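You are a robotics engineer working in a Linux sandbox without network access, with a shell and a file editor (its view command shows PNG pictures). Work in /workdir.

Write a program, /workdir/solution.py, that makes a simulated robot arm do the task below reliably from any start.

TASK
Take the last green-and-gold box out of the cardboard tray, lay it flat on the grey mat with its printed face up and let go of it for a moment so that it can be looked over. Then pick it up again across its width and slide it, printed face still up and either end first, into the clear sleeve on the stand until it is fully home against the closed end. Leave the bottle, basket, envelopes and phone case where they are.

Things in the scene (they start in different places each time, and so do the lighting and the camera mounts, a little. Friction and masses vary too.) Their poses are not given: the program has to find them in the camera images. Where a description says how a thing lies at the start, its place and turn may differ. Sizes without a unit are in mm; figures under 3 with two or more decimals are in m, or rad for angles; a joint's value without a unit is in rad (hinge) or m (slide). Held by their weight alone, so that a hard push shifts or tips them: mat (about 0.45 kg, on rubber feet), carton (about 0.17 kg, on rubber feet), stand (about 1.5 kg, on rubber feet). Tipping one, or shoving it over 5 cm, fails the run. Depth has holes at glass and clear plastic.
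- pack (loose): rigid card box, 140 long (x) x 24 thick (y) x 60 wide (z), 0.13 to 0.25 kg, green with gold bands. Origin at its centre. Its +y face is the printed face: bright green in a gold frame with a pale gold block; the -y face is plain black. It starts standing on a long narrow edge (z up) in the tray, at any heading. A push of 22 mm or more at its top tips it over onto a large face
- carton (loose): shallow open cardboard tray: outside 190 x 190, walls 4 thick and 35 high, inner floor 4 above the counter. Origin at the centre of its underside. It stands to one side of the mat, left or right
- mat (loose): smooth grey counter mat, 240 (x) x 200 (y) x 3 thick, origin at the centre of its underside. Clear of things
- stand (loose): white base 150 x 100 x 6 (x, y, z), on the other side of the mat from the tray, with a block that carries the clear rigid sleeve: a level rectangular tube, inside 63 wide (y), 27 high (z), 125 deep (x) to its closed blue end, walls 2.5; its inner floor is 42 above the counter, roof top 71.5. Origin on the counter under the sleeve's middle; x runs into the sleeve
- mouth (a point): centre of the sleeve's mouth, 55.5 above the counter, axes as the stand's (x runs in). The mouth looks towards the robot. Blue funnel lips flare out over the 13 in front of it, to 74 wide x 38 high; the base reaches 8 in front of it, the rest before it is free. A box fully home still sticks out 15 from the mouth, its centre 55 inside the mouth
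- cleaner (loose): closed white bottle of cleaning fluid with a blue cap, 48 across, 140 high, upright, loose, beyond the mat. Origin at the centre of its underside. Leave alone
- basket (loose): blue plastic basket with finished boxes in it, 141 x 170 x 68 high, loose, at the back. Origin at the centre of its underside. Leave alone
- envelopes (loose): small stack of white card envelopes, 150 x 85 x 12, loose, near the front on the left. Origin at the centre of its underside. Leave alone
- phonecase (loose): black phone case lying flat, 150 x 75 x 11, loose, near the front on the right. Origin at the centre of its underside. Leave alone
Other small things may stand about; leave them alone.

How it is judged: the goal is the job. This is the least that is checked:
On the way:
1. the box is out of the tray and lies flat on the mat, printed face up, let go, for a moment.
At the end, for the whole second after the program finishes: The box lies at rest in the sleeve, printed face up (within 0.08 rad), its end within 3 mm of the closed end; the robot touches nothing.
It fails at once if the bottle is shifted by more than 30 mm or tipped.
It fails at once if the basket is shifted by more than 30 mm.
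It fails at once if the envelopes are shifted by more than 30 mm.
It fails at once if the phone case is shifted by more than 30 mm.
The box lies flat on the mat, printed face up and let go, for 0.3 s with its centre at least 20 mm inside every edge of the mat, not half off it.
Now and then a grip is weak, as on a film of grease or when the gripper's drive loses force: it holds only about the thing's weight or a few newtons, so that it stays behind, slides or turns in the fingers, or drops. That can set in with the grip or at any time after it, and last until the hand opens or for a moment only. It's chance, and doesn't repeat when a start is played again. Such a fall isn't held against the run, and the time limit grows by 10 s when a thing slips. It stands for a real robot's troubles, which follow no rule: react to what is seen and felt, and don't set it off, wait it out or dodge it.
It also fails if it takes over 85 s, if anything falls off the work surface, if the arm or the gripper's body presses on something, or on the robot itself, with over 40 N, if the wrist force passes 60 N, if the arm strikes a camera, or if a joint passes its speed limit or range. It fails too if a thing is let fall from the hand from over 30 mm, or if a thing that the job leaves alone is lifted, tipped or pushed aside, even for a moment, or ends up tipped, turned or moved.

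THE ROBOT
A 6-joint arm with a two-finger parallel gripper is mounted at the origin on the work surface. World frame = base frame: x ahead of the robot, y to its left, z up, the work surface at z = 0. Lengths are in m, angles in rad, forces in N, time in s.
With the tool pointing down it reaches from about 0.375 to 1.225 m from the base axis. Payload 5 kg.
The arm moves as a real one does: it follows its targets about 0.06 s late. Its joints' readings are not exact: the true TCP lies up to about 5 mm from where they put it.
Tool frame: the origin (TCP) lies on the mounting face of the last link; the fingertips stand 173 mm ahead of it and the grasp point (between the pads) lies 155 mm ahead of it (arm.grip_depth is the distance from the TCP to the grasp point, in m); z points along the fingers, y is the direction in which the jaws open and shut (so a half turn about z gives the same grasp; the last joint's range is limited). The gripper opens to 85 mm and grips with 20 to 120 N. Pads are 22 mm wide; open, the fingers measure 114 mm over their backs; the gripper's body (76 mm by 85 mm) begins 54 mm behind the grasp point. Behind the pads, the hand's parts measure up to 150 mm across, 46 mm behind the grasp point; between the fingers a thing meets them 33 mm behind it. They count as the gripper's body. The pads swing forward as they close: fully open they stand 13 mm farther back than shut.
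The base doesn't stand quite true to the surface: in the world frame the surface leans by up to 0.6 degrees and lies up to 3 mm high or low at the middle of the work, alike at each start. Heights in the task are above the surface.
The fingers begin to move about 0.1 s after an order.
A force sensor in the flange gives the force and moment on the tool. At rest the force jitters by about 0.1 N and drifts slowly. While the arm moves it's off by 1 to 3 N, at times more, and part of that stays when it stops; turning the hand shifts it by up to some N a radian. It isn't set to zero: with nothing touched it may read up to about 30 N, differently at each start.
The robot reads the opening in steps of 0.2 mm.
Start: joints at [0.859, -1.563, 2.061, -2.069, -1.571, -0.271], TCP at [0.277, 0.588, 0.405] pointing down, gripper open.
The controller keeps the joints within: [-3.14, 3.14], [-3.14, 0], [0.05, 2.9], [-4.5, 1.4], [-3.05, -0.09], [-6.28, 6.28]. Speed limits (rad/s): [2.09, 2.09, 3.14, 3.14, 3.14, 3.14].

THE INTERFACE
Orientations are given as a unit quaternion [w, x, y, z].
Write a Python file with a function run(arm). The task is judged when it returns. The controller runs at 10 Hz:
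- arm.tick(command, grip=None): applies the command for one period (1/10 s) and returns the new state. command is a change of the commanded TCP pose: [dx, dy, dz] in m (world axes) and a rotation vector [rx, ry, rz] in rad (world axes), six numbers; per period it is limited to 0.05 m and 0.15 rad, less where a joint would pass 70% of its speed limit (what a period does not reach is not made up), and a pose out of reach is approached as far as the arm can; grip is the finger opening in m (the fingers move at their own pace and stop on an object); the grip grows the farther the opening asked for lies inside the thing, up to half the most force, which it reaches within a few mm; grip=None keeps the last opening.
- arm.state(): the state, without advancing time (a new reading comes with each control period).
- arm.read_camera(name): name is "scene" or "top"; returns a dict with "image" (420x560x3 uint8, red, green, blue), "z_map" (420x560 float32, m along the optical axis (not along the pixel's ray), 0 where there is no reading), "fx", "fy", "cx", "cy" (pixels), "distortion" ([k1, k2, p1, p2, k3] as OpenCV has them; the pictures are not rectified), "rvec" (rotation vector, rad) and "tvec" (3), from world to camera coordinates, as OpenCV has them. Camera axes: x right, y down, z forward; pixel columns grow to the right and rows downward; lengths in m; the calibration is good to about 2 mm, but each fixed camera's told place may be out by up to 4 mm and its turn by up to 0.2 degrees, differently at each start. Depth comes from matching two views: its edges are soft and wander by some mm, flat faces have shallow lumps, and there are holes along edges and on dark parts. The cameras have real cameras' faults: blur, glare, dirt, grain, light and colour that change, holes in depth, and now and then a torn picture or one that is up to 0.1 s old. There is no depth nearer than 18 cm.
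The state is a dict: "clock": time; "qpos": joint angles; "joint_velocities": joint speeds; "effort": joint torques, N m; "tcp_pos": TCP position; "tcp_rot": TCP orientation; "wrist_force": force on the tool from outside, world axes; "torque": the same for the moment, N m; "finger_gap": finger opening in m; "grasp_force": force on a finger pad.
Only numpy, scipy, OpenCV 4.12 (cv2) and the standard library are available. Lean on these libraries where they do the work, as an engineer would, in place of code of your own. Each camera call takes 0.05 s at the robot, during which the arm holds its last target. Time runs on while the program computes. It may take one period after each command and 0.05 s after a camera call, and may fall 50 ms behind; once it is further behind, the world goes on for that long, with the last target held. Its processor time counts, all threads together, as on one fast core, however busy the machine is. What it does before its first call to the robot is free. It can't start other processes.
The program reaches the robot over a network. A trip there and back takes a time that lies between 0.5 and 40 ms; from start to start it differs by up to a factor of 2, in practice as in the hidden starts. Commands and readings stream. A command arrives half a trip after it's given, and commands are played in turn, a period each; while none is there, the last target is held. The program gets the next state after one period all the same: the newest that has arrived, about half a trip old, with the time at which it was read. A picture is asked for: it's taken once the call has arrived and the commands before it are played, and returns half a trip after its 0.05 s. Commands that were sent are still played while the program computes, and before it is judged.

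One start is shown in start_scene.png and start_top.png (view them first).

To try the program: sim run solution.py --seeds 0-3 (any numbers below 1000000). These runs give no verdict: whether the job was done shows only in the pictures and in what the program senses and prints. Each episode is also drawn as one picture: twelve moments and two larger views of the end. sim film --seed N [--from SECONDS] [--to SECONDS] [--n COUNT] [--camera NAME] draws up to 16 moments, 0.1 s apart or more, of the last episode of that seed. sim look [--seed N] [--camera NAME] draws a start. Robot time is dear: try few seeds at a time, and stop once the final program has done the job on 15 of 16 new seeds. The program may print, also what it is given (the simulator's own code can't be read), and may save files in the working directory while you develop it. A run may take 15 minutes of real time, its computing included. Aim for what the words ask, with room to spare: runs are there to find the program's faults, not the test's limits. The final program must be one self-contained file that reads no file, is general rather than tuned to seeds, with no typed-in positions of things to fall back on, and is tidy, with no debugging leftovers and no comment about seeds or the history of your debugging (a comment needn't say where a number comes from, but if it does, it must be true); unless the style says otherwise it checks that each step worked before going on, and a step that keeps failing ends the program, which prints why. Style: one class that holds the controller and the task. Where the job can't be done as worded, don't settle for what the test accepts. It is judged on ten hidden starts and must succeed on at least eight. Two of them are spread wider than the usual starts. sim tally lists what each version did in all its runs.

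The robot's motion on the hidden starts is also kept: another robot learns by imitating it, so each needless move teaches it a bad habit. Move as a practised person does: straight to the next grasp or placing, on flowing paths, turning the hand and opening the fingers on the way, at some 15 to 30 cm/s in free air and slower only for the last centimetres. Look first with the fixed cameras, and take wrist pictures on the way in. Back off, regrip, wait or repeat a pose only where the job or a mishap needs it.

View /workdir/start_scene.png

View /workdir/start_top.png

```bash
cd /workdir; ls -la; sim --help; sim run --help; sim look --help; sim film --help; nproc; python3 -V
```

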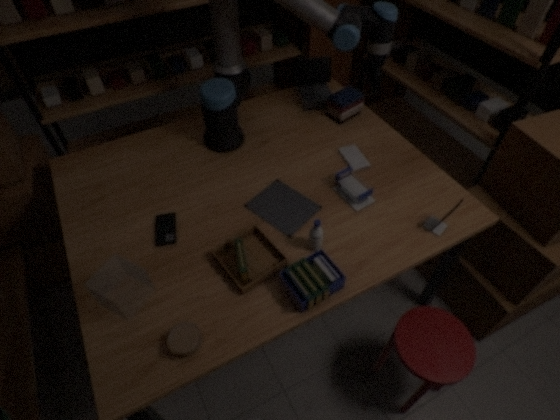

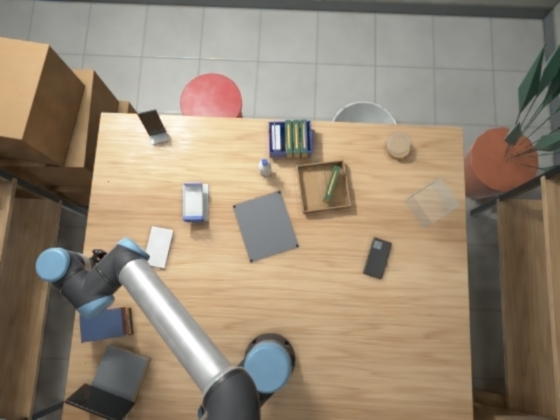

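```text
total 584
drwxr-xr-x  3 agent agent   4096 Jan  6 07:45 .
drwxr-xr-x 23 root  root    4096 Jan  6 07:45 ..
drwxr-xr-x  2 agent agent   4096 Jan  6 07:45 pics
-rw-r--r--  1 agent agent 349056 Jan  1  1970 start_scene.png
-rw-r--r--  1 agent agent 230180 Jan  1  1970 start_top.png
usage: sim [-h] {run,look,film,tally} ...

positional arguments:
  {run,look,film,tally}

options:
  -h, --help            show this help message and exit
usage: sim run [-h] [--seeds SEEDS] [--film] program

positional arguments:
  program

options:
  -h, --help     show this help message and exit
  --seeds SEEDS
  --film
usage: sim look [-h] [--seed SEED] [--camera CAMERA]

options:
  -h, --help       show this help message and exit
  --seed SEED
  --camera CAMERA
usage: sim film [-h] [--seed SEED] [--from START] [--to STOP] [--n N]
                [--camera CAMERA]

options:
  -h, --help       show this help message and exit
  --seed SEED
  --from START
  --to STOP
  --n N
  --camera CAMERA
4
Python 3.13.15
```

```bash
cd /workdir; mkdir -p data; cat > cap.py <<'E'
import pickle, time, numpy as np, os
def run(arm):
    d={'state':arm.state()}
    for n in ('top','scene'):
        d[n]=[arm.read_camera(n) for i in range(4)]
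    print(arm.state(), [a for a in dir(arm) if not a.startswith('_')], arm.grip_depth)
    for n in ('top','scene'):
        print({k:v for k,v in d[n][0].items() if k not in('image','z_map')})
    k=len(os.listdir('data'))
    pickle.dump(d,open('data/c_%d.pkl'%int(time.time()*1000),'wb'))
E
sim run cap.py --seeds 0-5; ls -la data pics
```

```text
seed 0: ran (1.77 s)
  peaks (forces smoothed over 0.04 s; joint_speed as a share of its limit): {'wrist_N': 0.03, 'joint_speed': 0.0}
  printed:
    {'clock': 0.4667, 'qpos': array([ 0.85900257, -1.56329804,  2.06119924, -2.0688004 , -1.57079993,
           -0.27099876]), 'joint_velocities': array([-0.00105099,  0.00198677,  0.00089244, -0.00315018,  0.00127348,
            0.00397222]), 'effort': array([-2.07927208e-01, -4.17616332e+01, -4.15393997e+01, -4.13508384e+00,
           -1.27717427e-02, -2.69887206e-02]), 'tcp_pos': array([0.27733172, 0.58787028, 0.40474544]), 'tcp_rot': array([-1.31805789e-05,  8.44588245e-01,  5.35416375e-01,  4.97551482e-05]), 'wrist_force': array([  5.93233862,  11.28274732, -18.6794652 ]), 'torque': array([ 0.25691036, -0.33905275, -0.10984709]), 'grasp_force': 0.0, 'finger_gap': 0.085352} ['MotionError', 'grip_depth', 'read_camera', 'state', 'tick'] 0.1547
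    {'fx': 470.39125, 'fy': 470.39125, 'cx': 279.5, 'cy': 209.5, 'distortion': array([0., 0., 0., 0., 0.]), 'rvec': array([ 2.09132888, -2.1280105 ,  0.22325342]), 'tvec': array([-0.01751726,  0.57241501,  1.74678402])}
    {'fx': 376.075, 'fy': 375.90000000000003, 'cx': 280.375, 'cy': 209.85, 'distortion': array([-0.028 ,  0.0185,  0.    ,  0.    ,  0.    ]), 'rvec': array([ 2.13057675,  1.31374452, -0.47806956]), 'tvec': array([-0.24130175, -0.35130194,  1.77383493])}
seed 1: ran (1.77 s)
  peaks (forces smoothed over 0.04 s; joint_speed as a share of its limit): {'wrist_N': 0.03, 'joint_speed': 0.0}
  printed:
    {'clock': 0.475, 'qpos': array([ 0.85900016, -1.56329994,  2.0611998 , -2.06880118, -1.57080183,
           -0.27099907]), 'joint_velocities': array([ 0.00425688,  0.00116034, -0.00206982,  0.00116647, -0.00238832,
           -0.00148429]), 'effort': array([-2.29427640e-01, -4.17419894e+01, -4.14942099e+01, -4.12509058e+00,
            1.24053137e-02,  6.35583908e-03]), 'tcp_pos': array([0.27733294, 0.58786906, 0.40474637]), 'tcp_rot': array([-1.25794318e-05,  8.44588804e-01,  5.35415492e-01,  5.10401401e-05]), 'wrist_force': array([  1.4936997 , -11.16748224,  -4.98605609]), 'torque': array([-0.13544009,  0.06159325, -0.13491411]), 'grasp_force': 0.0, 'finger_gap': 0.085352} ['MotionError', 'grip_depth', 'read_camera', 'state', 'tick'] 0.1547
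    {'fx': 470.39125, 'fy': 470.39125, 'cx': 279.5, 'cy': 209.5, 'distortion': array([0., 0., 0., 0., 0.]), 'rvec': array([ 2.07050886, -2.14167672,  0.22315305]), 'tvec': array([0.00382627, 0.56784438, 1.77101031])}
    {'fx': 376.075, 'fy': 375.90000000000003, 'cx': 280.375, 'cy': 209.85, 'distortion': array([-0.028 ,  0.0185,  0.    ,  0.    ,  0.    ]), 'rvec': array([ 2.12437587,  1.2743976 , -0.47838175]), 'tvec': array([-0.25829314, -0.33848352,  1.75957979])}
seed 2: ran (1.77 s)
  peaks (forces smoothed over 0.04 s; joint_speed as a share of its limit): {'wrist_N': 0.03, 'joint_speed': 0.0}
  printed:
    {'clock': 0.475, 'qpos': array([ 0.85900005, -1.56329986,  2.06120054, -2.06879949, -1.57080057,
           -0.27100027]), 'joint_velocities': array([ 0.00021207, -0.00202109, -0.00061342,  0.00424438, -0.00301094,
            0.00139202]), 'effort': array([-1.85365424e-01, -4.17332862e+01, -4.15529071e+01, -4.13656546e+00,
           -2.30972339e-02, -1.07485953e-03]), 'tcp_pos': array([0.27733259, 0.58786877, 0.40474566]), 'tcp_rot': array([-1.28188028e-05,  8.44588513e-01,  5.35415951e-01,  4.96582635e-05]), 'wrist_force': array([ -0.32014475,  -3.75722625, -16.05678483]), 'torque': array([ 0.15292342,  0.20435546, -0.05833826]), 'grasp_force': 0.0, 'finger_gap': 0.085352} ['MotionError', 'grip_depth', 'read_camera', 'state', 'tick'] 0.1547
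    {'fx': 470.39125, 'fy': 470.39125, 'cx': 279.5, 'cy': 209.5, 'distortion': array([0., 0., 0., 0., 0.]), 'rvec': array([ 2.04692483, -2.17742668,  0.23670338]), 'tvec': array([0.00751119, 0.57521778, 1.77435431])}
    {'fx': 376.075, 'fy': 375.90000000000003, 'cx': 280.375, 'cy': 209.85, 'distortion': array([-0.028 ,  0.0185,  0.    ,  0.    ,  0.    ]), 'rvec': array([ 2.13886553,  1.30847956, -0.50144319]), 'tvec': array([-0.23284368, -0.36465607,  1.77747694])}
seed 3: ran (1.79 s)
  peaks (forces smoothed over 0.04 s; joint_speed as a share of its limit): {'wrist_N': 0.03, 'joint_speed': 0.0}
  printed:
    {'clock': 0.4917, 'qpos': array([ 0.85900045, -1.56330072,  2.0611989 , -2.06880021, -1.57080192,
           -0.27099998]), 'joint_velocities': array([-0.00042956,  0.00347755, -0.00106876, -0.00154234,  0.00274901,
            0.00193778]), 'effort': array([-2.34900243e-01, -4.17488817e+01, -4.15277152e+01, -4.12997618e+00,
           -1.43200304e-02,  2.82151927e-02]), 'tcp_pos': array([0.27733282, 0.58786918, 0.4047473 ]), 'tcp_rot': array([-1.26381297e-05,  8.44588483e-01,  5.35415998e-01,  5.13919808e-05]), 'wrist_force': array([5.40377215, 0.09359842, 0.88505817]), 'torque': array([ 0.02044449, -0.08309518, -0.0223811 ]), 'grasp_force': 0.0, 'finger_gap': 0.085352} ['MotionError', 'grip_depth', 'read_camera', 'state', 'tick'] 0.1547
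    {'fx': 470.39125, 'fy': 470.39125, 'cx': 279.5, 'cy': 209.5, 'distortion': array([0., 0., 0., 0., 0.]), 'rvec': array([ 2.14134126, -2.09331083,  0.20143615]), 'tvec': array([-0.01468511,  0.5546529 ,  1.78146881])}
    {'fx': 376.075, 'fy': 375.90000000000003, 'cx': 280.375, 'cy': 209.85, 'distortion': array([-0.028 ,  0.0185,  0.    ,  0.    ,  0.    ]), 'rvec': array([ 2.13245797,  1.30869581, -0.48732522]), 'tvec': array([-0.23365008, -0.36792312,  1.78145531])}
seed 4: ran (1.81 s)
  peaks (forces smoothed over 0.04 s; joint_speed as a share of its limit): {'wrist_N': 0.03, 'joint_speed': 0.0}
  printed:
    {'clock': 0.5, 'qpos': array([ 0.85900041, -1.56329927,  2.06119964, -2.0688008 , -1.57079969,
           -0.27099946]), 'joint_velocities': array([-0.00118336, -0.00197367, -0.00179021,  0.00319595,  0.00077724,
            0.00072024]), 'effort': array([-1.70096801e-01, -4.17436614e+01, -4.15340085e+01, -4.08866613e+00,
           -1.52651131e-02, -2.93656719e-03]), 'tcp_pos': array([0.27733271, 0.58786941, 0.40474601]), 'tcp_rot': array([-1.34720246e-05,  8.44588634e-01,  5.35415761e-01,  5.03027957e-05]), 'wrist_force': array([-13.72599083,  -1.33055012,  -3.66742062]), 'torque': array([ 1.70227798e-04,  4.25315874e-01, -1.40423925e-01]), 'grasp_force': 0.0, 'finger_gap': 0.085352} ['MotionError', 'grip_depth', 'read_camera', 'state', 'tick'] 0.1547
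    {'fx': 470.39125, 'fy': 470.39125, 'cx': 279.5, 'cy': 209.5, 'distortion': array([0., 0., 0., 0., 0.]), 'rvec': array([ 2.16904332, -2.03704625,  0.22448775]), 'tvec': array([-0.04167463,  0.57343486,  1.77110678])}
    {'fx': 376.075, 'fy': 375.90000000000003, 'cx': 280.375, 'cy': 209.85, 'distortion': array([-0.028 ,  0.0185,  0.    ,  0.    ,  0.    ]), 'rvec': array([ 2.11716985,  1.29998205, -0.50508031]), 'tvec': array([-0.2460669 , -0.3218772 ,  1.77923379])}
seed 5: ran (1.78 s)
  peaks (forces smoothed over 0.04 s; joint_speed as a share of its limit): {'wrist_N': 0.03, 'joint_speed': 0.0}
  printed:
    {'clock': 0.4833, 'qpos': array([ 0.85899969, -1.56329891,  2.06119912, -2.06880008, -1.57080133,
           -0.27100006]), 'joint_velocities': array([-0.00151323, -0.00148497, -0.00065642, -0.00103402,  0.00294176,
           -0.00653115]), 'effort': array([-2.04410634e-01, -4.17818420e+01, -4.15181663e+01, -4.08976922e+00,
           -2.32348472e-03, -8.34725326e-03]), 'tcp_pos': array([0.27733341, 0.58786924, 0.40474602]), 'tcp_rot': array([-1.26069356e-05,  8.44588668e-01,  5.35415706e-01,  5.02698934e-05]), 'wrist_force': array([  2.19959579, -13.67977622,  -2.83201701]), 'torque': array([-0.79963346, -0.23891408,  0.53663637]), 'grasp_force': 0.0, 'finger_gap': 0.085352} ['MotionError', 'grip_depth', 'read_camera', 'state', 'tick'] 0.1547
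    {'fx': 470.39125, 'fy': 470.39125, 'cx': 279.5, 'cy': 209.5, 'distortion': array([0., 0., 0., 0., 0.]), 'rvec': array([ 2.03716927, -2.1874406 ,  0.22514182]), 'tvec': array([0.0154762 , 0.56386076, 1.76281735])}
    {'fx': 376.075, 'fy': 375.90000000000003, 'cx': 280.375, 'cy': 209.85, 'distortion': array([-0.028 ,  0.0185,  0.    ,  0.    ,  0.    ]), 'rvec': array([ 2.12097489,  1.31456068, -0.4707464 ]), 'tvec': array([-0.24010599, -0.36003801,  1.77238091])}
6 run
data:
total 77216
drwxr-xr-x 2 agent agent     4096 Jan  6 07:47 .
drwxr-xr-x 4 agent agent     4096 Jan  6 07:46 ..
-rw-r--r-- 1 agent agent 13174709 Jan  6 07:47 c_1799221621580.pkl
-rw-r--r-- 1 agent agent 13174709 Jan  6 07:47 c_1799221621804.pkl
-rw-r--r-- 1 agent agent 13174709 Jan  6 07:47 c_1799221622320.pkl
-rw-r--r-- 1 agent agent 13174709 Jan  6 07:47 c_1799221622798.pkl
-rw-r--r-- 1 agent agent 13174709 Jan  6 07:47 c_1799221631325.pkl
-rw-r--r-- 1 agent agent 13174709 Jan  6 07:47 c_1799221631452.pkl

pics:
total 8
drwxr-xr-x 2 agent agent 4096 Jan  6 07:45 .
drwxr-xr-x 4 agent agent 4096 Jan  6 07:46 ..
```

```bash
cd /workdir; cat > v.py <<'E'
import pickle,glob,numpy as np,cv2
fs=sorted(glob.glob('data/c_*.pkl'))
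rows=[]
for cam in ('top','scene'):
    ims=[]
    for f in fs:
        d=pickle.load(open(f,'rb'))
        ims.append(d[cam][0]['image'][:,:,::-1])
    cv2.imwrite(f'pics/{cam}.png',np.vstack([np.hstack(ims[:3]),np.hstack(ims[3:6])]))
E
python3 v.py; ls pics; python3 -c "import matplotlib"
```

View /workdir/pics/top.png

View /workdir/pics/scene.png

```text
scene.png
top.png
Traceback (most recent call last):
  File "<string>", line 1, in <module>
    import matplotlib
ModuleNotFoundError: No module named 'matplotlib'
```

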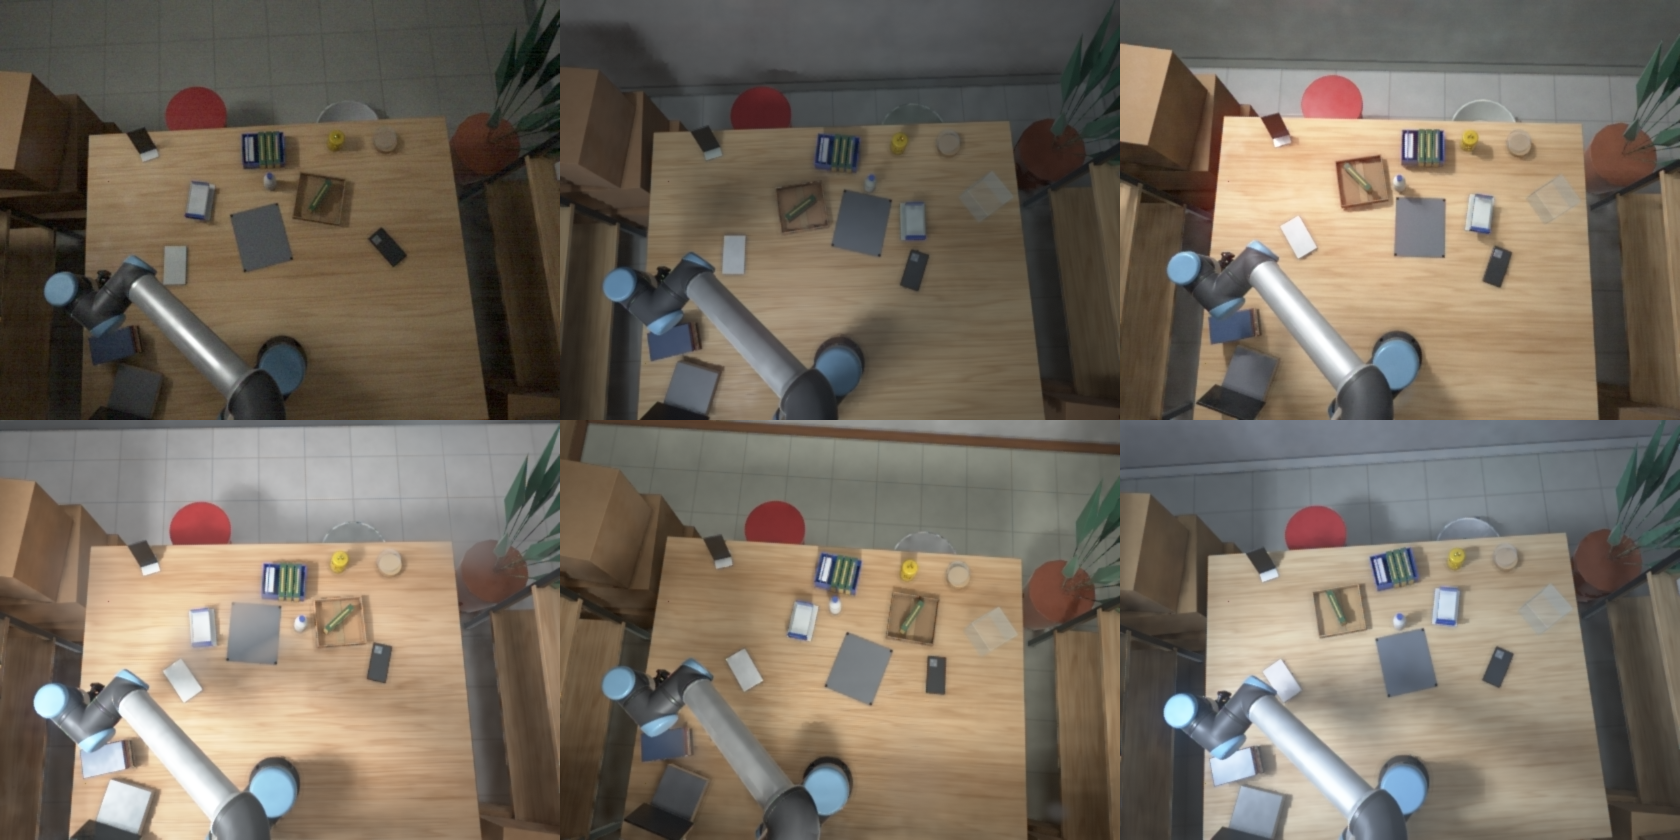

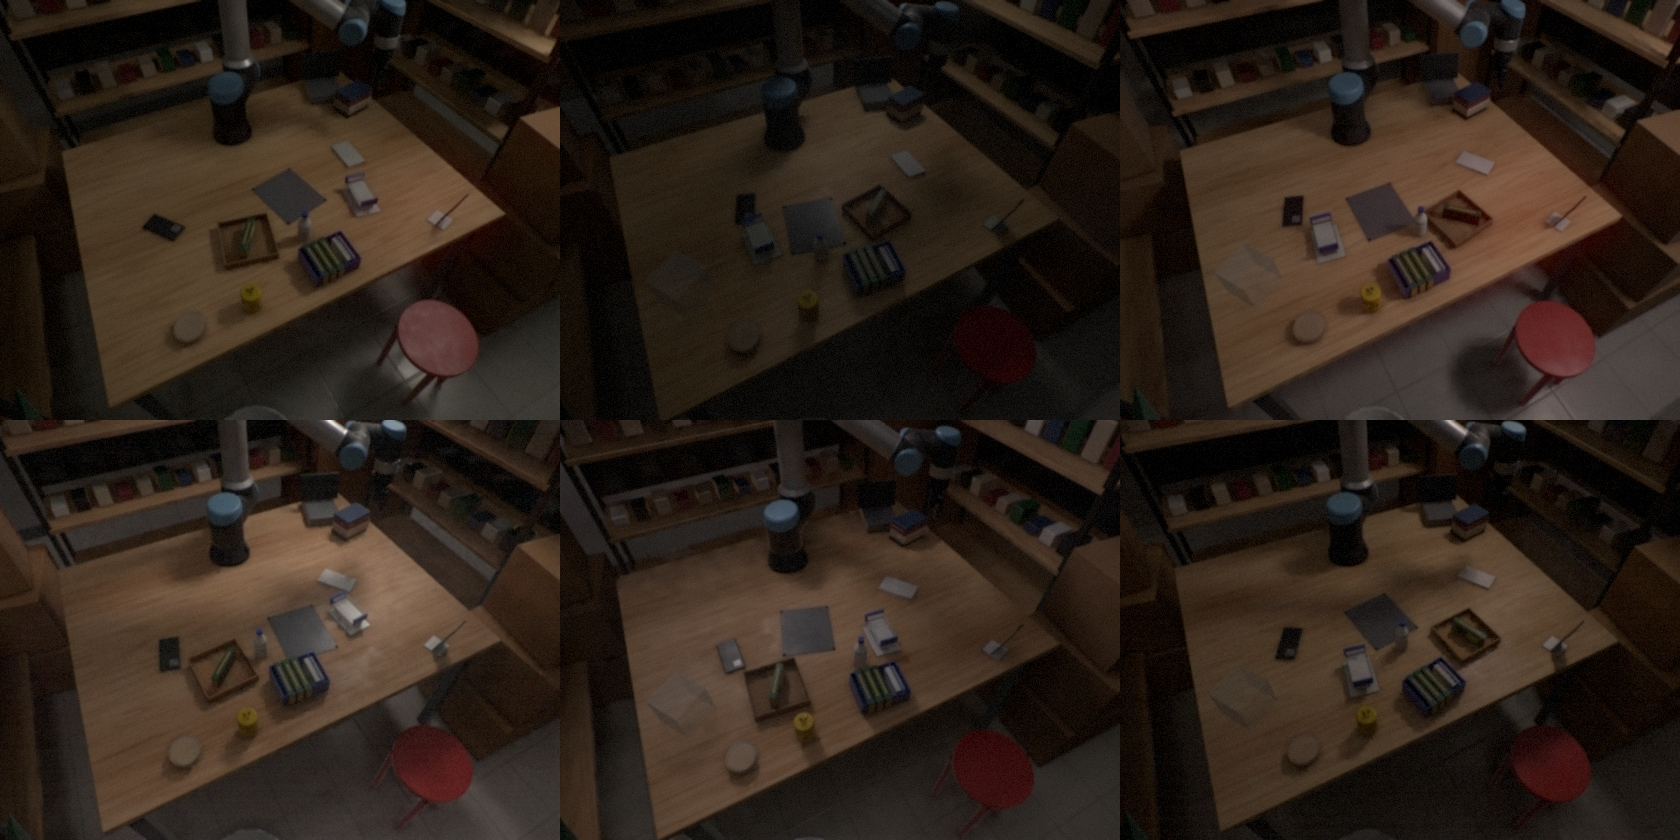

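```bash
cd /workdir; cat > util.py <<'E'
import pickle,glob,numpy as np,cv2
def cloud(c):
    K=np.array([[c['fx'],0,c['cx']],[0,c['fy'],c['cy']],[0,0,1]])
    u,v=np.meshgrid(np.arange(560.),np.arange(420.))
    n=cv2.undistortPoints(np.stack([u,v],-1).reshape(-1,1,2),K,c['distortion']).reshape(420,560,2)
    R=cv2.Rodrigues(c['rvec'])[0]
    z=c['z_map']
    P=np.dstack([n*z[...,None],z])
    return (P-c['tvec'])@R
def ortho(c,img,z,x0,x1,y0,y1,res,interp=cv2.INTER_CUBIC):
    K=np.array([[c['fx'],0,c['cx']],[0,c['fy'],c['cy']],[0,0,1]])
    X,Y=np.meshgrid(np.arange(x1,x0,-res),np.arange(y1,y0,-res),indexing='ij')
    p=cv2.projectPoints(np.stack([X,Y,np.full_like(X,z)],-1).reshape(-1,3),c['rvec'],c['tvec'],K,c['distortion'])[0].reshape(*X.shape,2).astype(np.float32)
    return cv2.remap(img,p[...,0],p[...,1],interp)
E
cat > v.py <<'E'
from util import *
fs=sorted(glob.glob('data/c_*.pkl'))
for cam in ('top','scene'):
  ims=[]
  for f in fs:
    d=pickle.load(open(f,'rb'))
    c=d[cam][0]
    print(cam,-cv2.Rodrigues(c['rvec'])[0].T@c['tvec'])
    im=np.mean([k['image'] for k in d[cam]],0).astype(np.float32)
    o=ortho(c,im,0,0.4,1.0,-0.5,0.5,0.00125)
    o=np.clip(o/np.median(o)*130,0,255).astype(np.uint8)[:,:,::-1]
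    h=cloud(c)[...,2].astype(np.float32)
    hc=cv2.applyColorMap(np.clip((h+0.02)/0.11*255,0,255).astype(np.uint8),cv2.COLORMAP_TURBO); hc[c['z_map']==0]=0
    ims.append(np.hstack([o,ortho(c,hc,0,0.4,1.0,-0.5,0.5,0.00125,cv2.INTER_NEAREST)]))
  cv2.imwrite(f'pics/{cam}a.png',np.vstack(ims[:3]));cv2.imwrite(f'pics/{cam}b.png',np.vstack(ims[3:]))
E
python3 v.py
```

View /workdir/pics/topa.png

View /workdir/pics/scenea.png

View /workdir/pics/topb.png

```text
top [0.18661765 0.00191536 1.85591899]
top [ 0.17708614 -0.01551453  1.85130743]
top [ 0.200928   -0.01420771  1.85496973]
top [ 0.19291662 -0.02500798  1.82794365]
top [ 0.17923168 -0.02755194  1.85324052]
top [ 0.18777843 -0.00361501  1.84131195]
scene [ 1.38806667 -0.41437029  1.11722096]
scene [ 1.37096823 -0.44455214  1.09554871]
scene [ 1.38724635 -0.43165022  1.1192714 ]
scene [ 1.36876752 -0.42030587  1.1304638 ]
scene [ 1.38412253 -0.40605249  1.1176551 ]
scene [ 1.37420708 -0.43449056  1.11865329]
```

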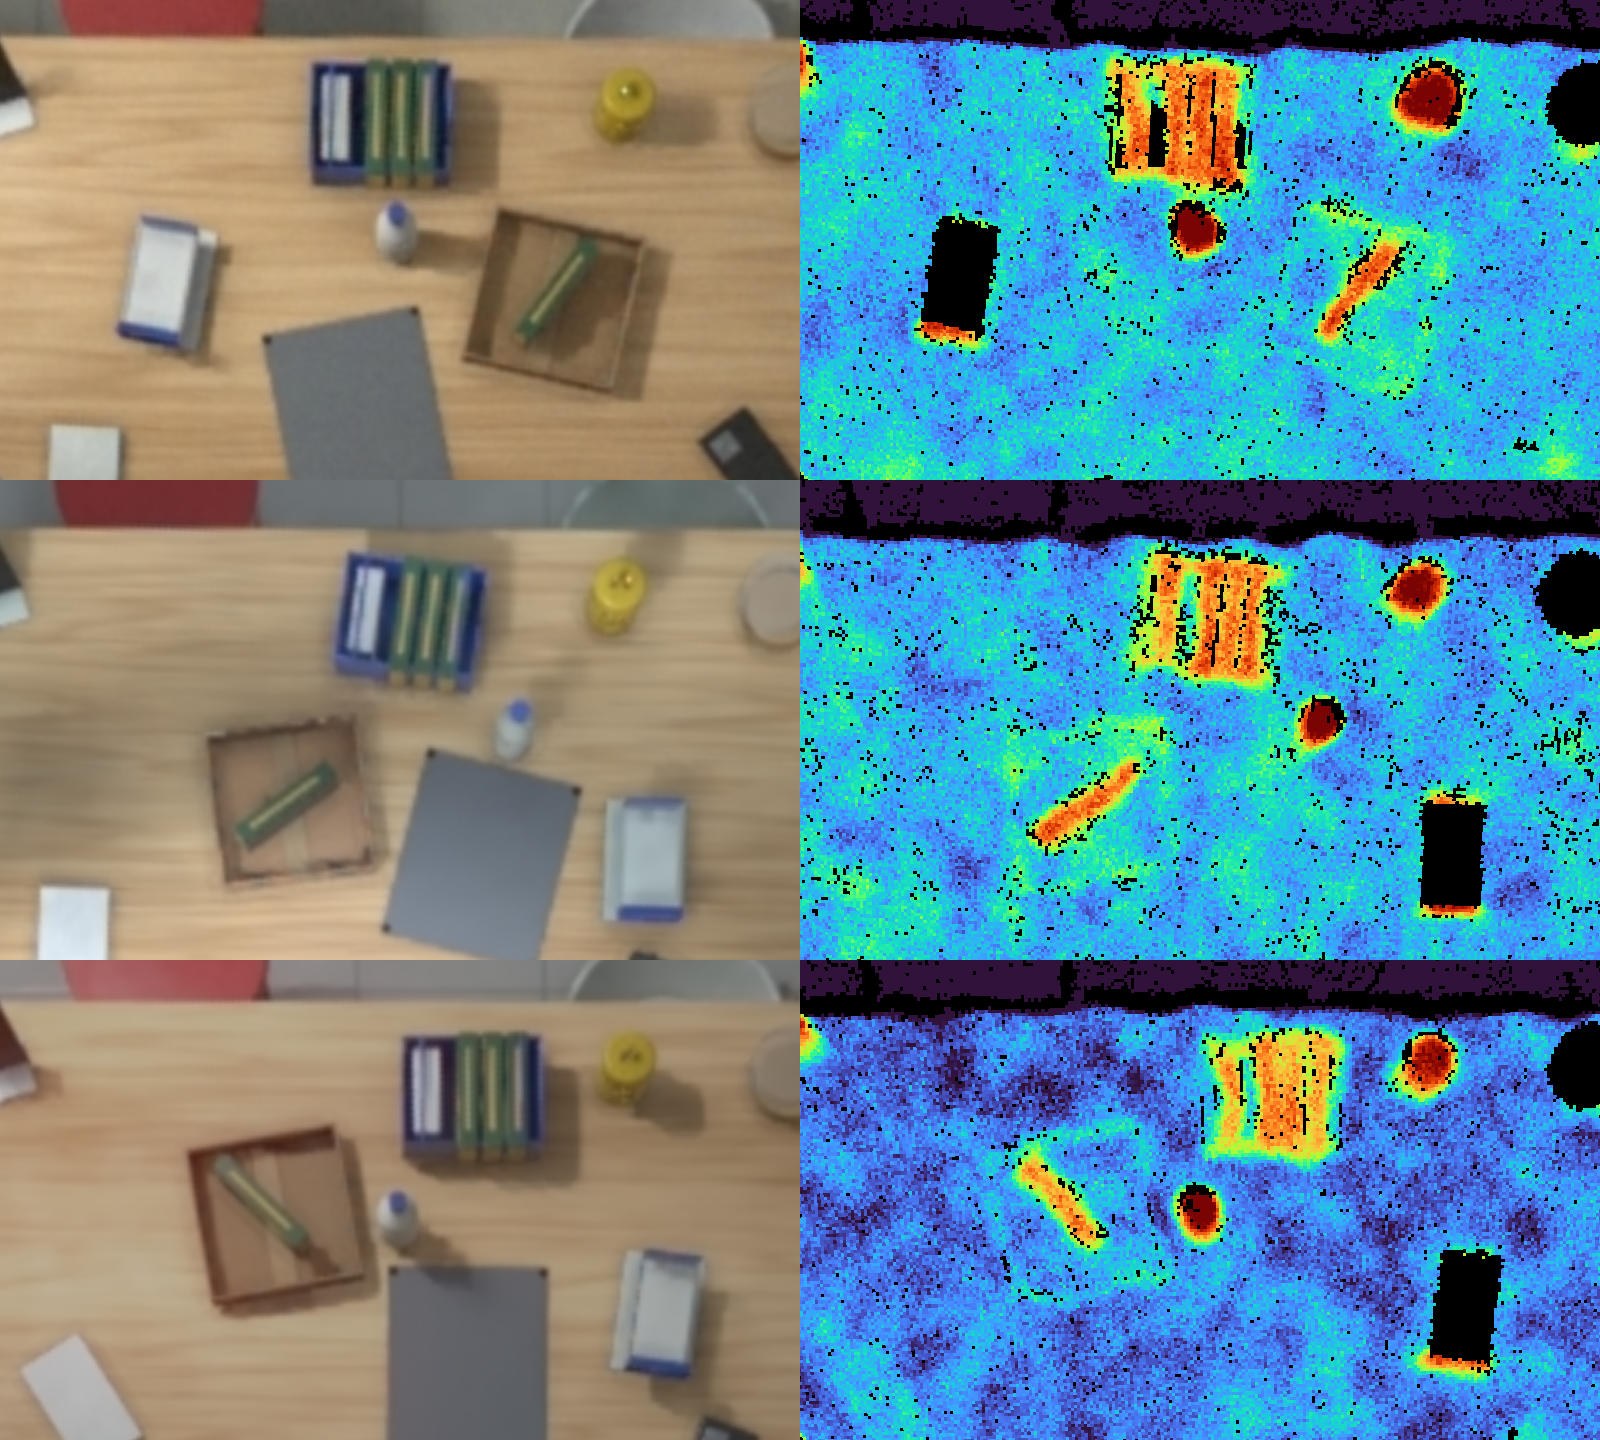

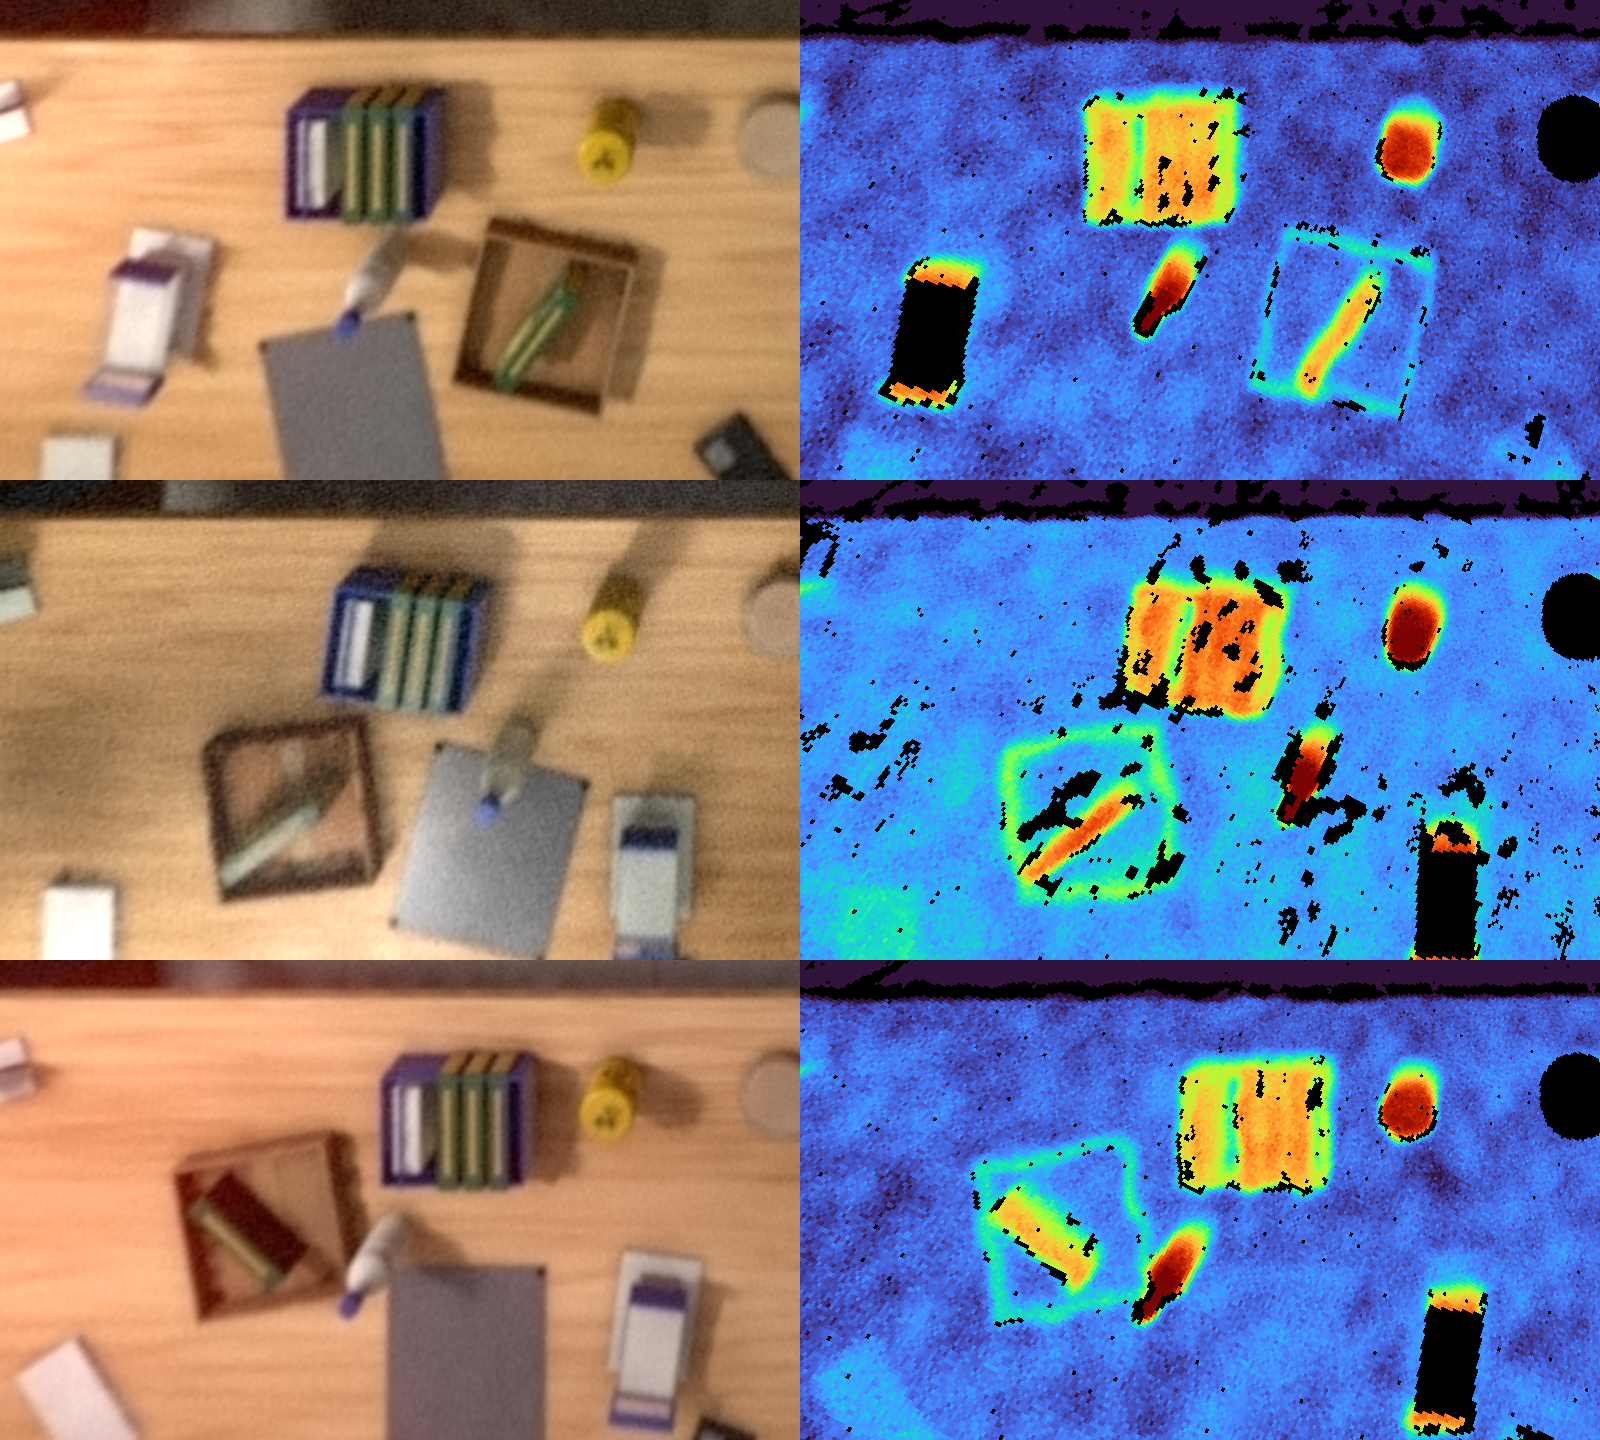

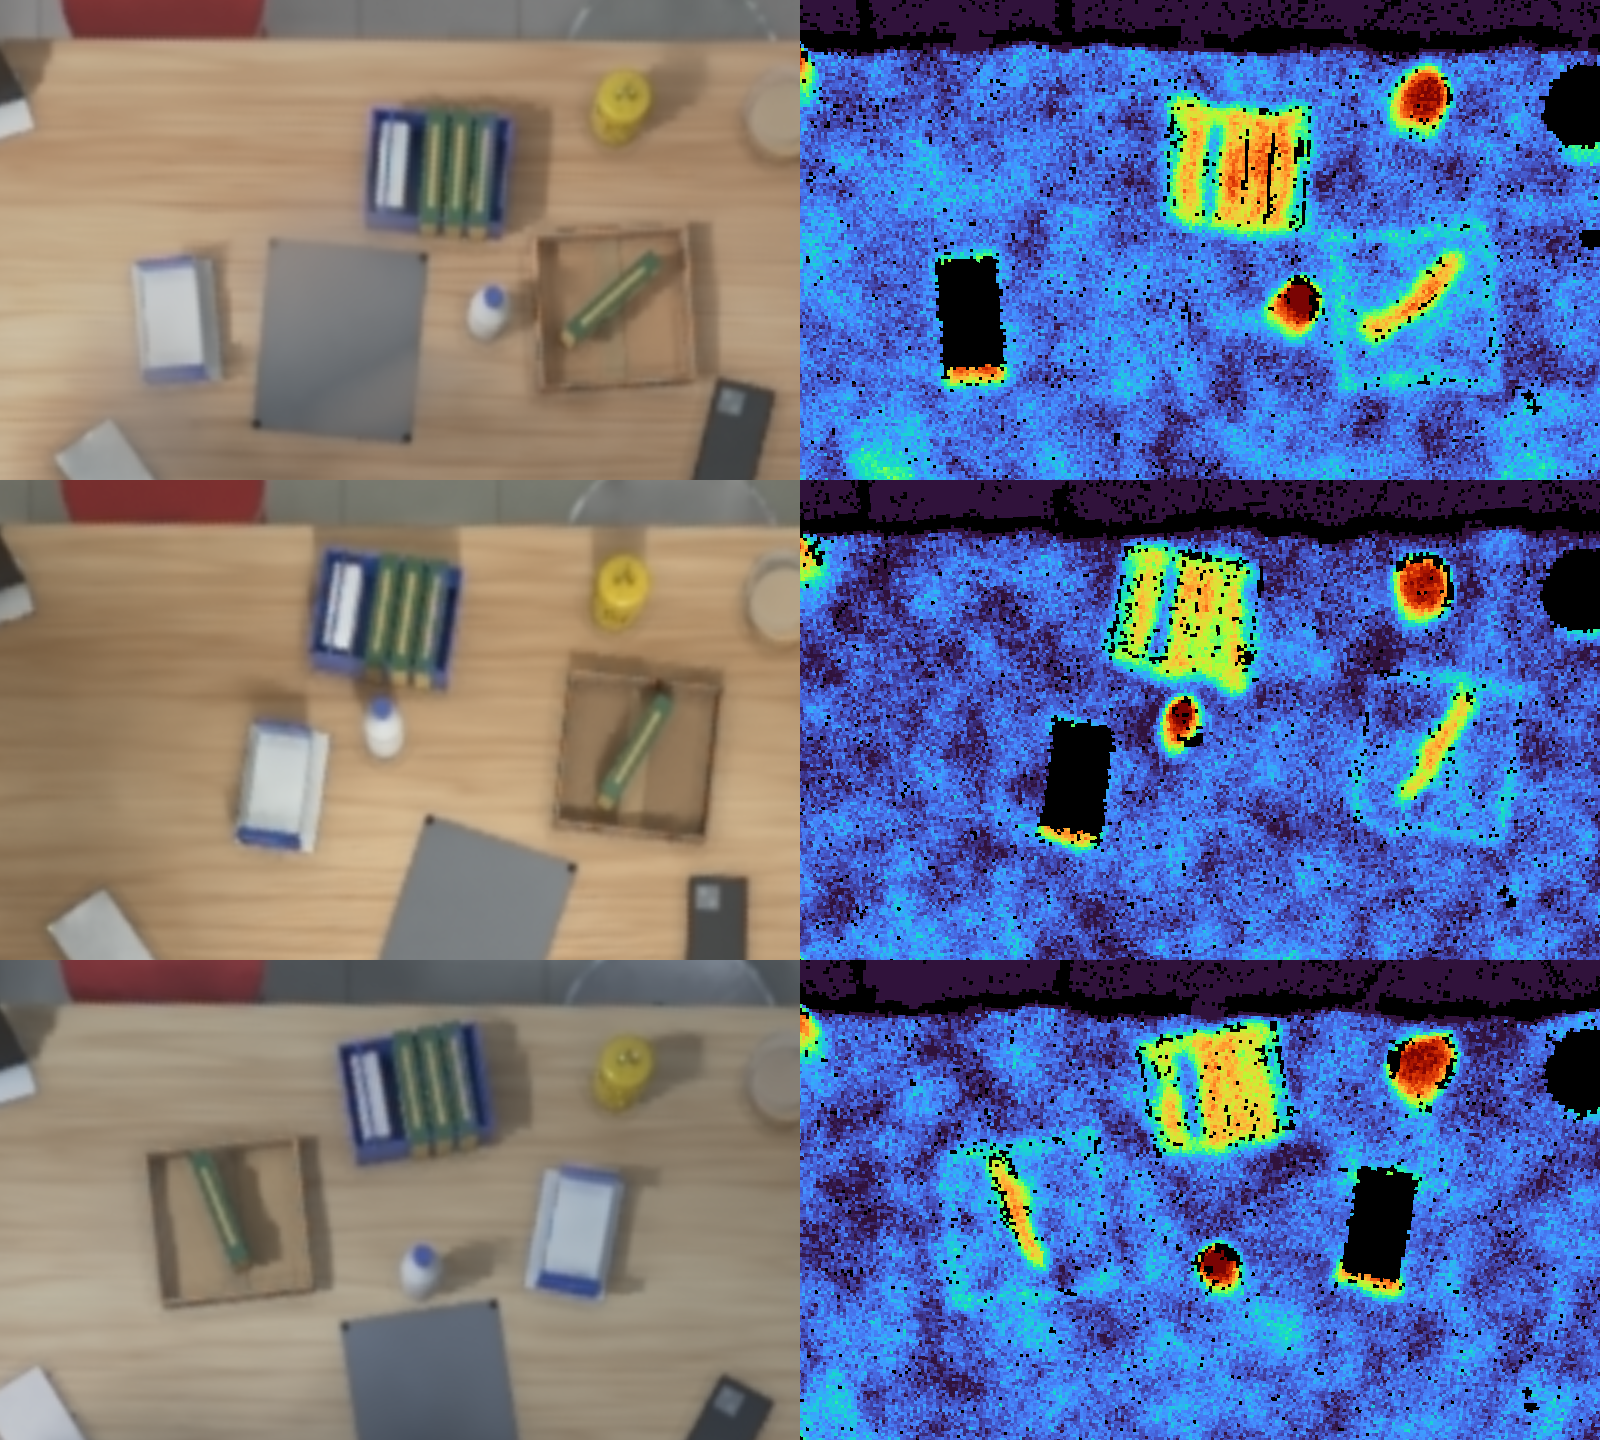

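```bash
cd /workdir; cat > v.py <<'E'
from util import *
fs=sorted(glob.glob('data/c_*.pkl'))
def px(x,y,i): return (1.0-(y-480*i)*.00125*1, 0.5-x*.00125)
B=[px(556,285,0),px(285,803,1),px(262,1195,2),px(612,295,0),px(637,745,1),px(218,1205,2)]
S=[px(168,285,0),px(648,860,1),px(660,1315,2),px(175,320,0),px(280,785,1),px(578,1230,2)]
rows=[]
for L in (B,S):
 for cam in ('top','scene'):
  ims=[]
  for f,p in zip(fs,L):
    d=pickle.load(open(f,'rb'));c=d[cam][0]
    K=np.array([[c['fx'],0,c['cx']],[0,c['fy'],c['cy']],[0,0,1]])
    u,v=cv2.projectPoints(np.array([[p[0]-.015,p[1],0.04]]),c['rvec'],c['tvec'],K,c['distortion'])[0].ravel().astype(int)
    im=np.mean([k['image'] for k in d[cam]],0).astype(np.float32)[v-28:v+28,u-28:u+28]
    im=np.clip(im/np.median(im)*110,0,255).astype(np.uint8)[:,:,::-1]
    ims.append(cv2.resize(im,None,fx=5.5,fy=5.5,interpolation=cv2.INTER_CUBIC))
  rows.append(np.hstack(ims))
cv2.imwrite('pics/z.png',np.vstack(rows))
for f in fs:
    d=pickle.load(open(f,'rb'))
    for cam in ('top','scene'):
        s=''
        for c in d[cam][:2]:
            P=cloud(c);m=(c['z_map']>0)&(abs(P[...,2])<.03)&(P[...,0]>.25)&(P[...,0]<.9)&(abs(P[...,1])<.5)
            Q=P[m];A=np.c_[Q[:,0]-.6,Q[:,1],np.ones(len(Q))];w=np.linalg.lstsq(A,Q[:,2],rcond=None)[0]
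            s+=str(np.round(w*1000,1))+str(c['image'][150:250,200:350].mean((0,1)).round())
        print(cam,s, np.std(d[cam][0]['image'].astype(float)-d[cam][1]['image'])/1.41)
def fk(q,d,a):
    T=np.diag([-1.,-1,1,1]);al=[np.pi/2,0,0,np.pi/2,-np.pi/2,0]
    for i in range(6):
        c,s,ca,sa=np.cos(q[i]),np.sin(q[i]),np.cos(al[i]),np.sin(al[i])
        T=T@np.array([[c,-s*ca,s*sa,a[i]*c],[s,c*ca,-c*sa,a[i]*s],[0,sa,ca,d[i]],[0,0,0,1]])
    return T
print(fk(d['state']['qpos'],[.1807,0,0,.17415,.11985,.11655],[0,-.6127,-.57155,0,0,0]))
E
python3 v.py; sim look --seed 3; sim film --seed 3 --n 2;  sim film --seed 3 --n 2 --camera x; ls pics
```

View /workdir/pics/z.png

```text
top [-3.7 -0.1  8.2][103.  89.  70.][-2.6 -0.3  8.2][109.  95.  75.] 2.9854642598339236
scene [-1.9  3.3 -6.4][72. 56. 40.][-2.1  3.5 -6.4][66. 52. 36.] 3.7161278063905883
top [-4.   3.5  7.7][93. 86. 75.][-4.9  4.9  7.7][93. 86. 75.] 0.4629376477899988
scene [-4.5  2.7  3.7][44. 37. 29.][-4.4  3.   3.7][63. 53. 43.] 5.249856185929307
top [-2.6 -1.7 -1.7][184. 160. 134.][-2.3 -3.4 -1.8][184. 159. 134.] 0.950312579137886
scene [ 2.4  0.4 -4.3][87. 63. 49.][ 0.6  0.2 -4.1][91. 66. 52.] 3.2546258798724916
top [ 1.  -0.1 -3.2][175. 156. 137.][ 2.1 -0.  -3.5][175. 156. 137.] 0.39052933063927386
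scene [-8.4  2.4 12.5][91. 74. 61.][-8.5  2.7 12.3][98. 81. 67.] 7.169342401960991
top [ 0.1 -0.5 -6.9][166. 145. 119.][-1.5 -1.6 -6.8][180. 158. 130.] 5.433292727713027
scene [-7.2 -2.5  2.2][80. 64. 54.][-7.3 -3.6  1.8][76. 61. 51.] 4.238138086394171
top [-1.6  1.6 -4.7][163. 156. 143.][-1.3  1.1 -4.9][163. 156. 143.] 0.4068798410007434
scene [-4.   2.3 -1.2][63. 49. 36.][-4.9  2.1 -1.1][65. 51. 38.] 3.6152860759113516
[[ 9.04413272e-01 -4.26657507e-01  7.18817238e-05  2.77434925e-01]
 [-4.26657511e-01 -9.04413269e-01  7.79261272e-05  5.88217847e-01]
 [ 3.17630177e-05 -1.01146301e-04 -9.99999994e-01  4.03883964e-01]
 [ 0.00000000e+00  0.00000000e+00  0.00000000e+00  1.00000000e+00]]
picture: /workdir/pics/look_1.png
picture: /workdir/pics/part_0_3.png
look_1.png
part_0_3.png
scene.png
scenea.png
sceneb.png
top.png
topa.png
topb.png
z.png
refused: cameras: scene, top
```

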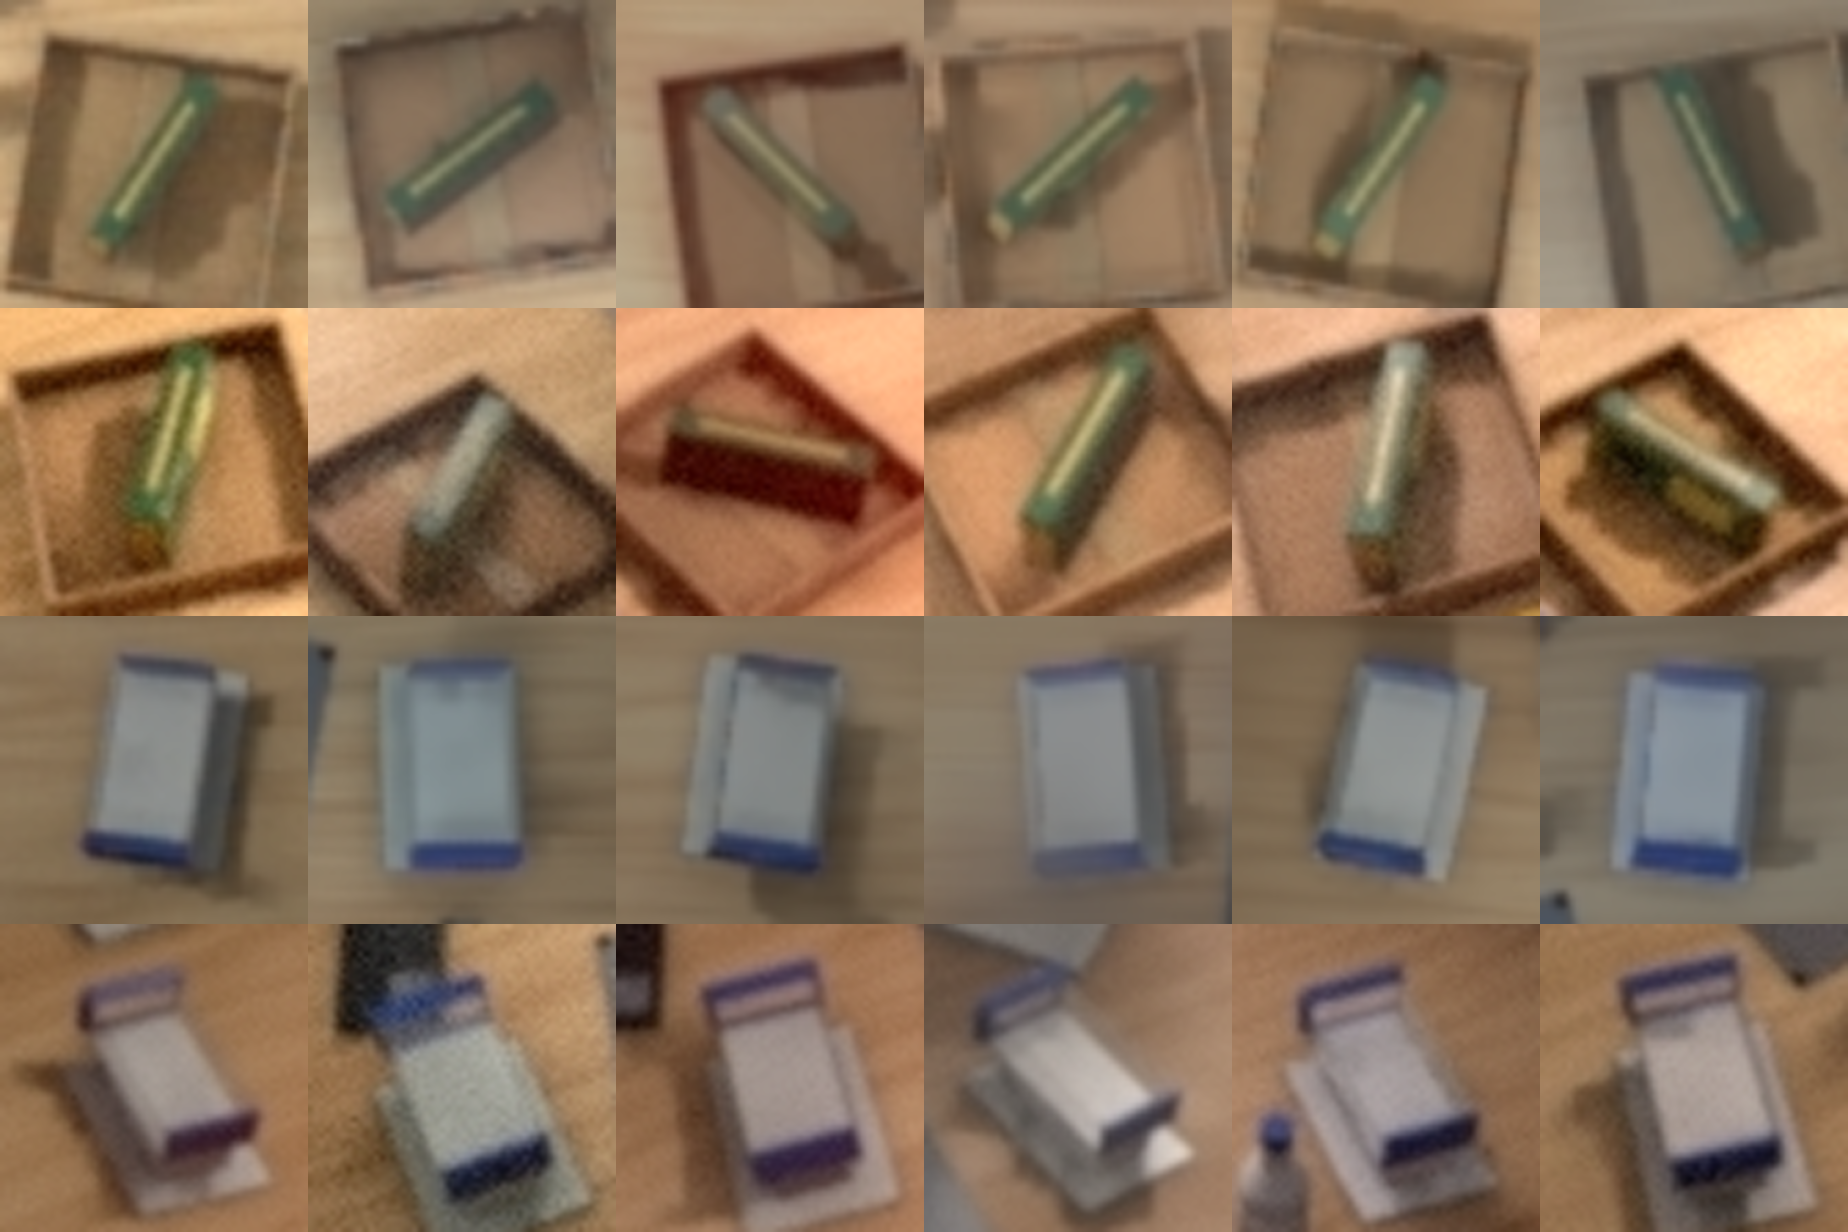

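View /workdir/pics/part_0_3.png

View /workdir/pics/look_1.png

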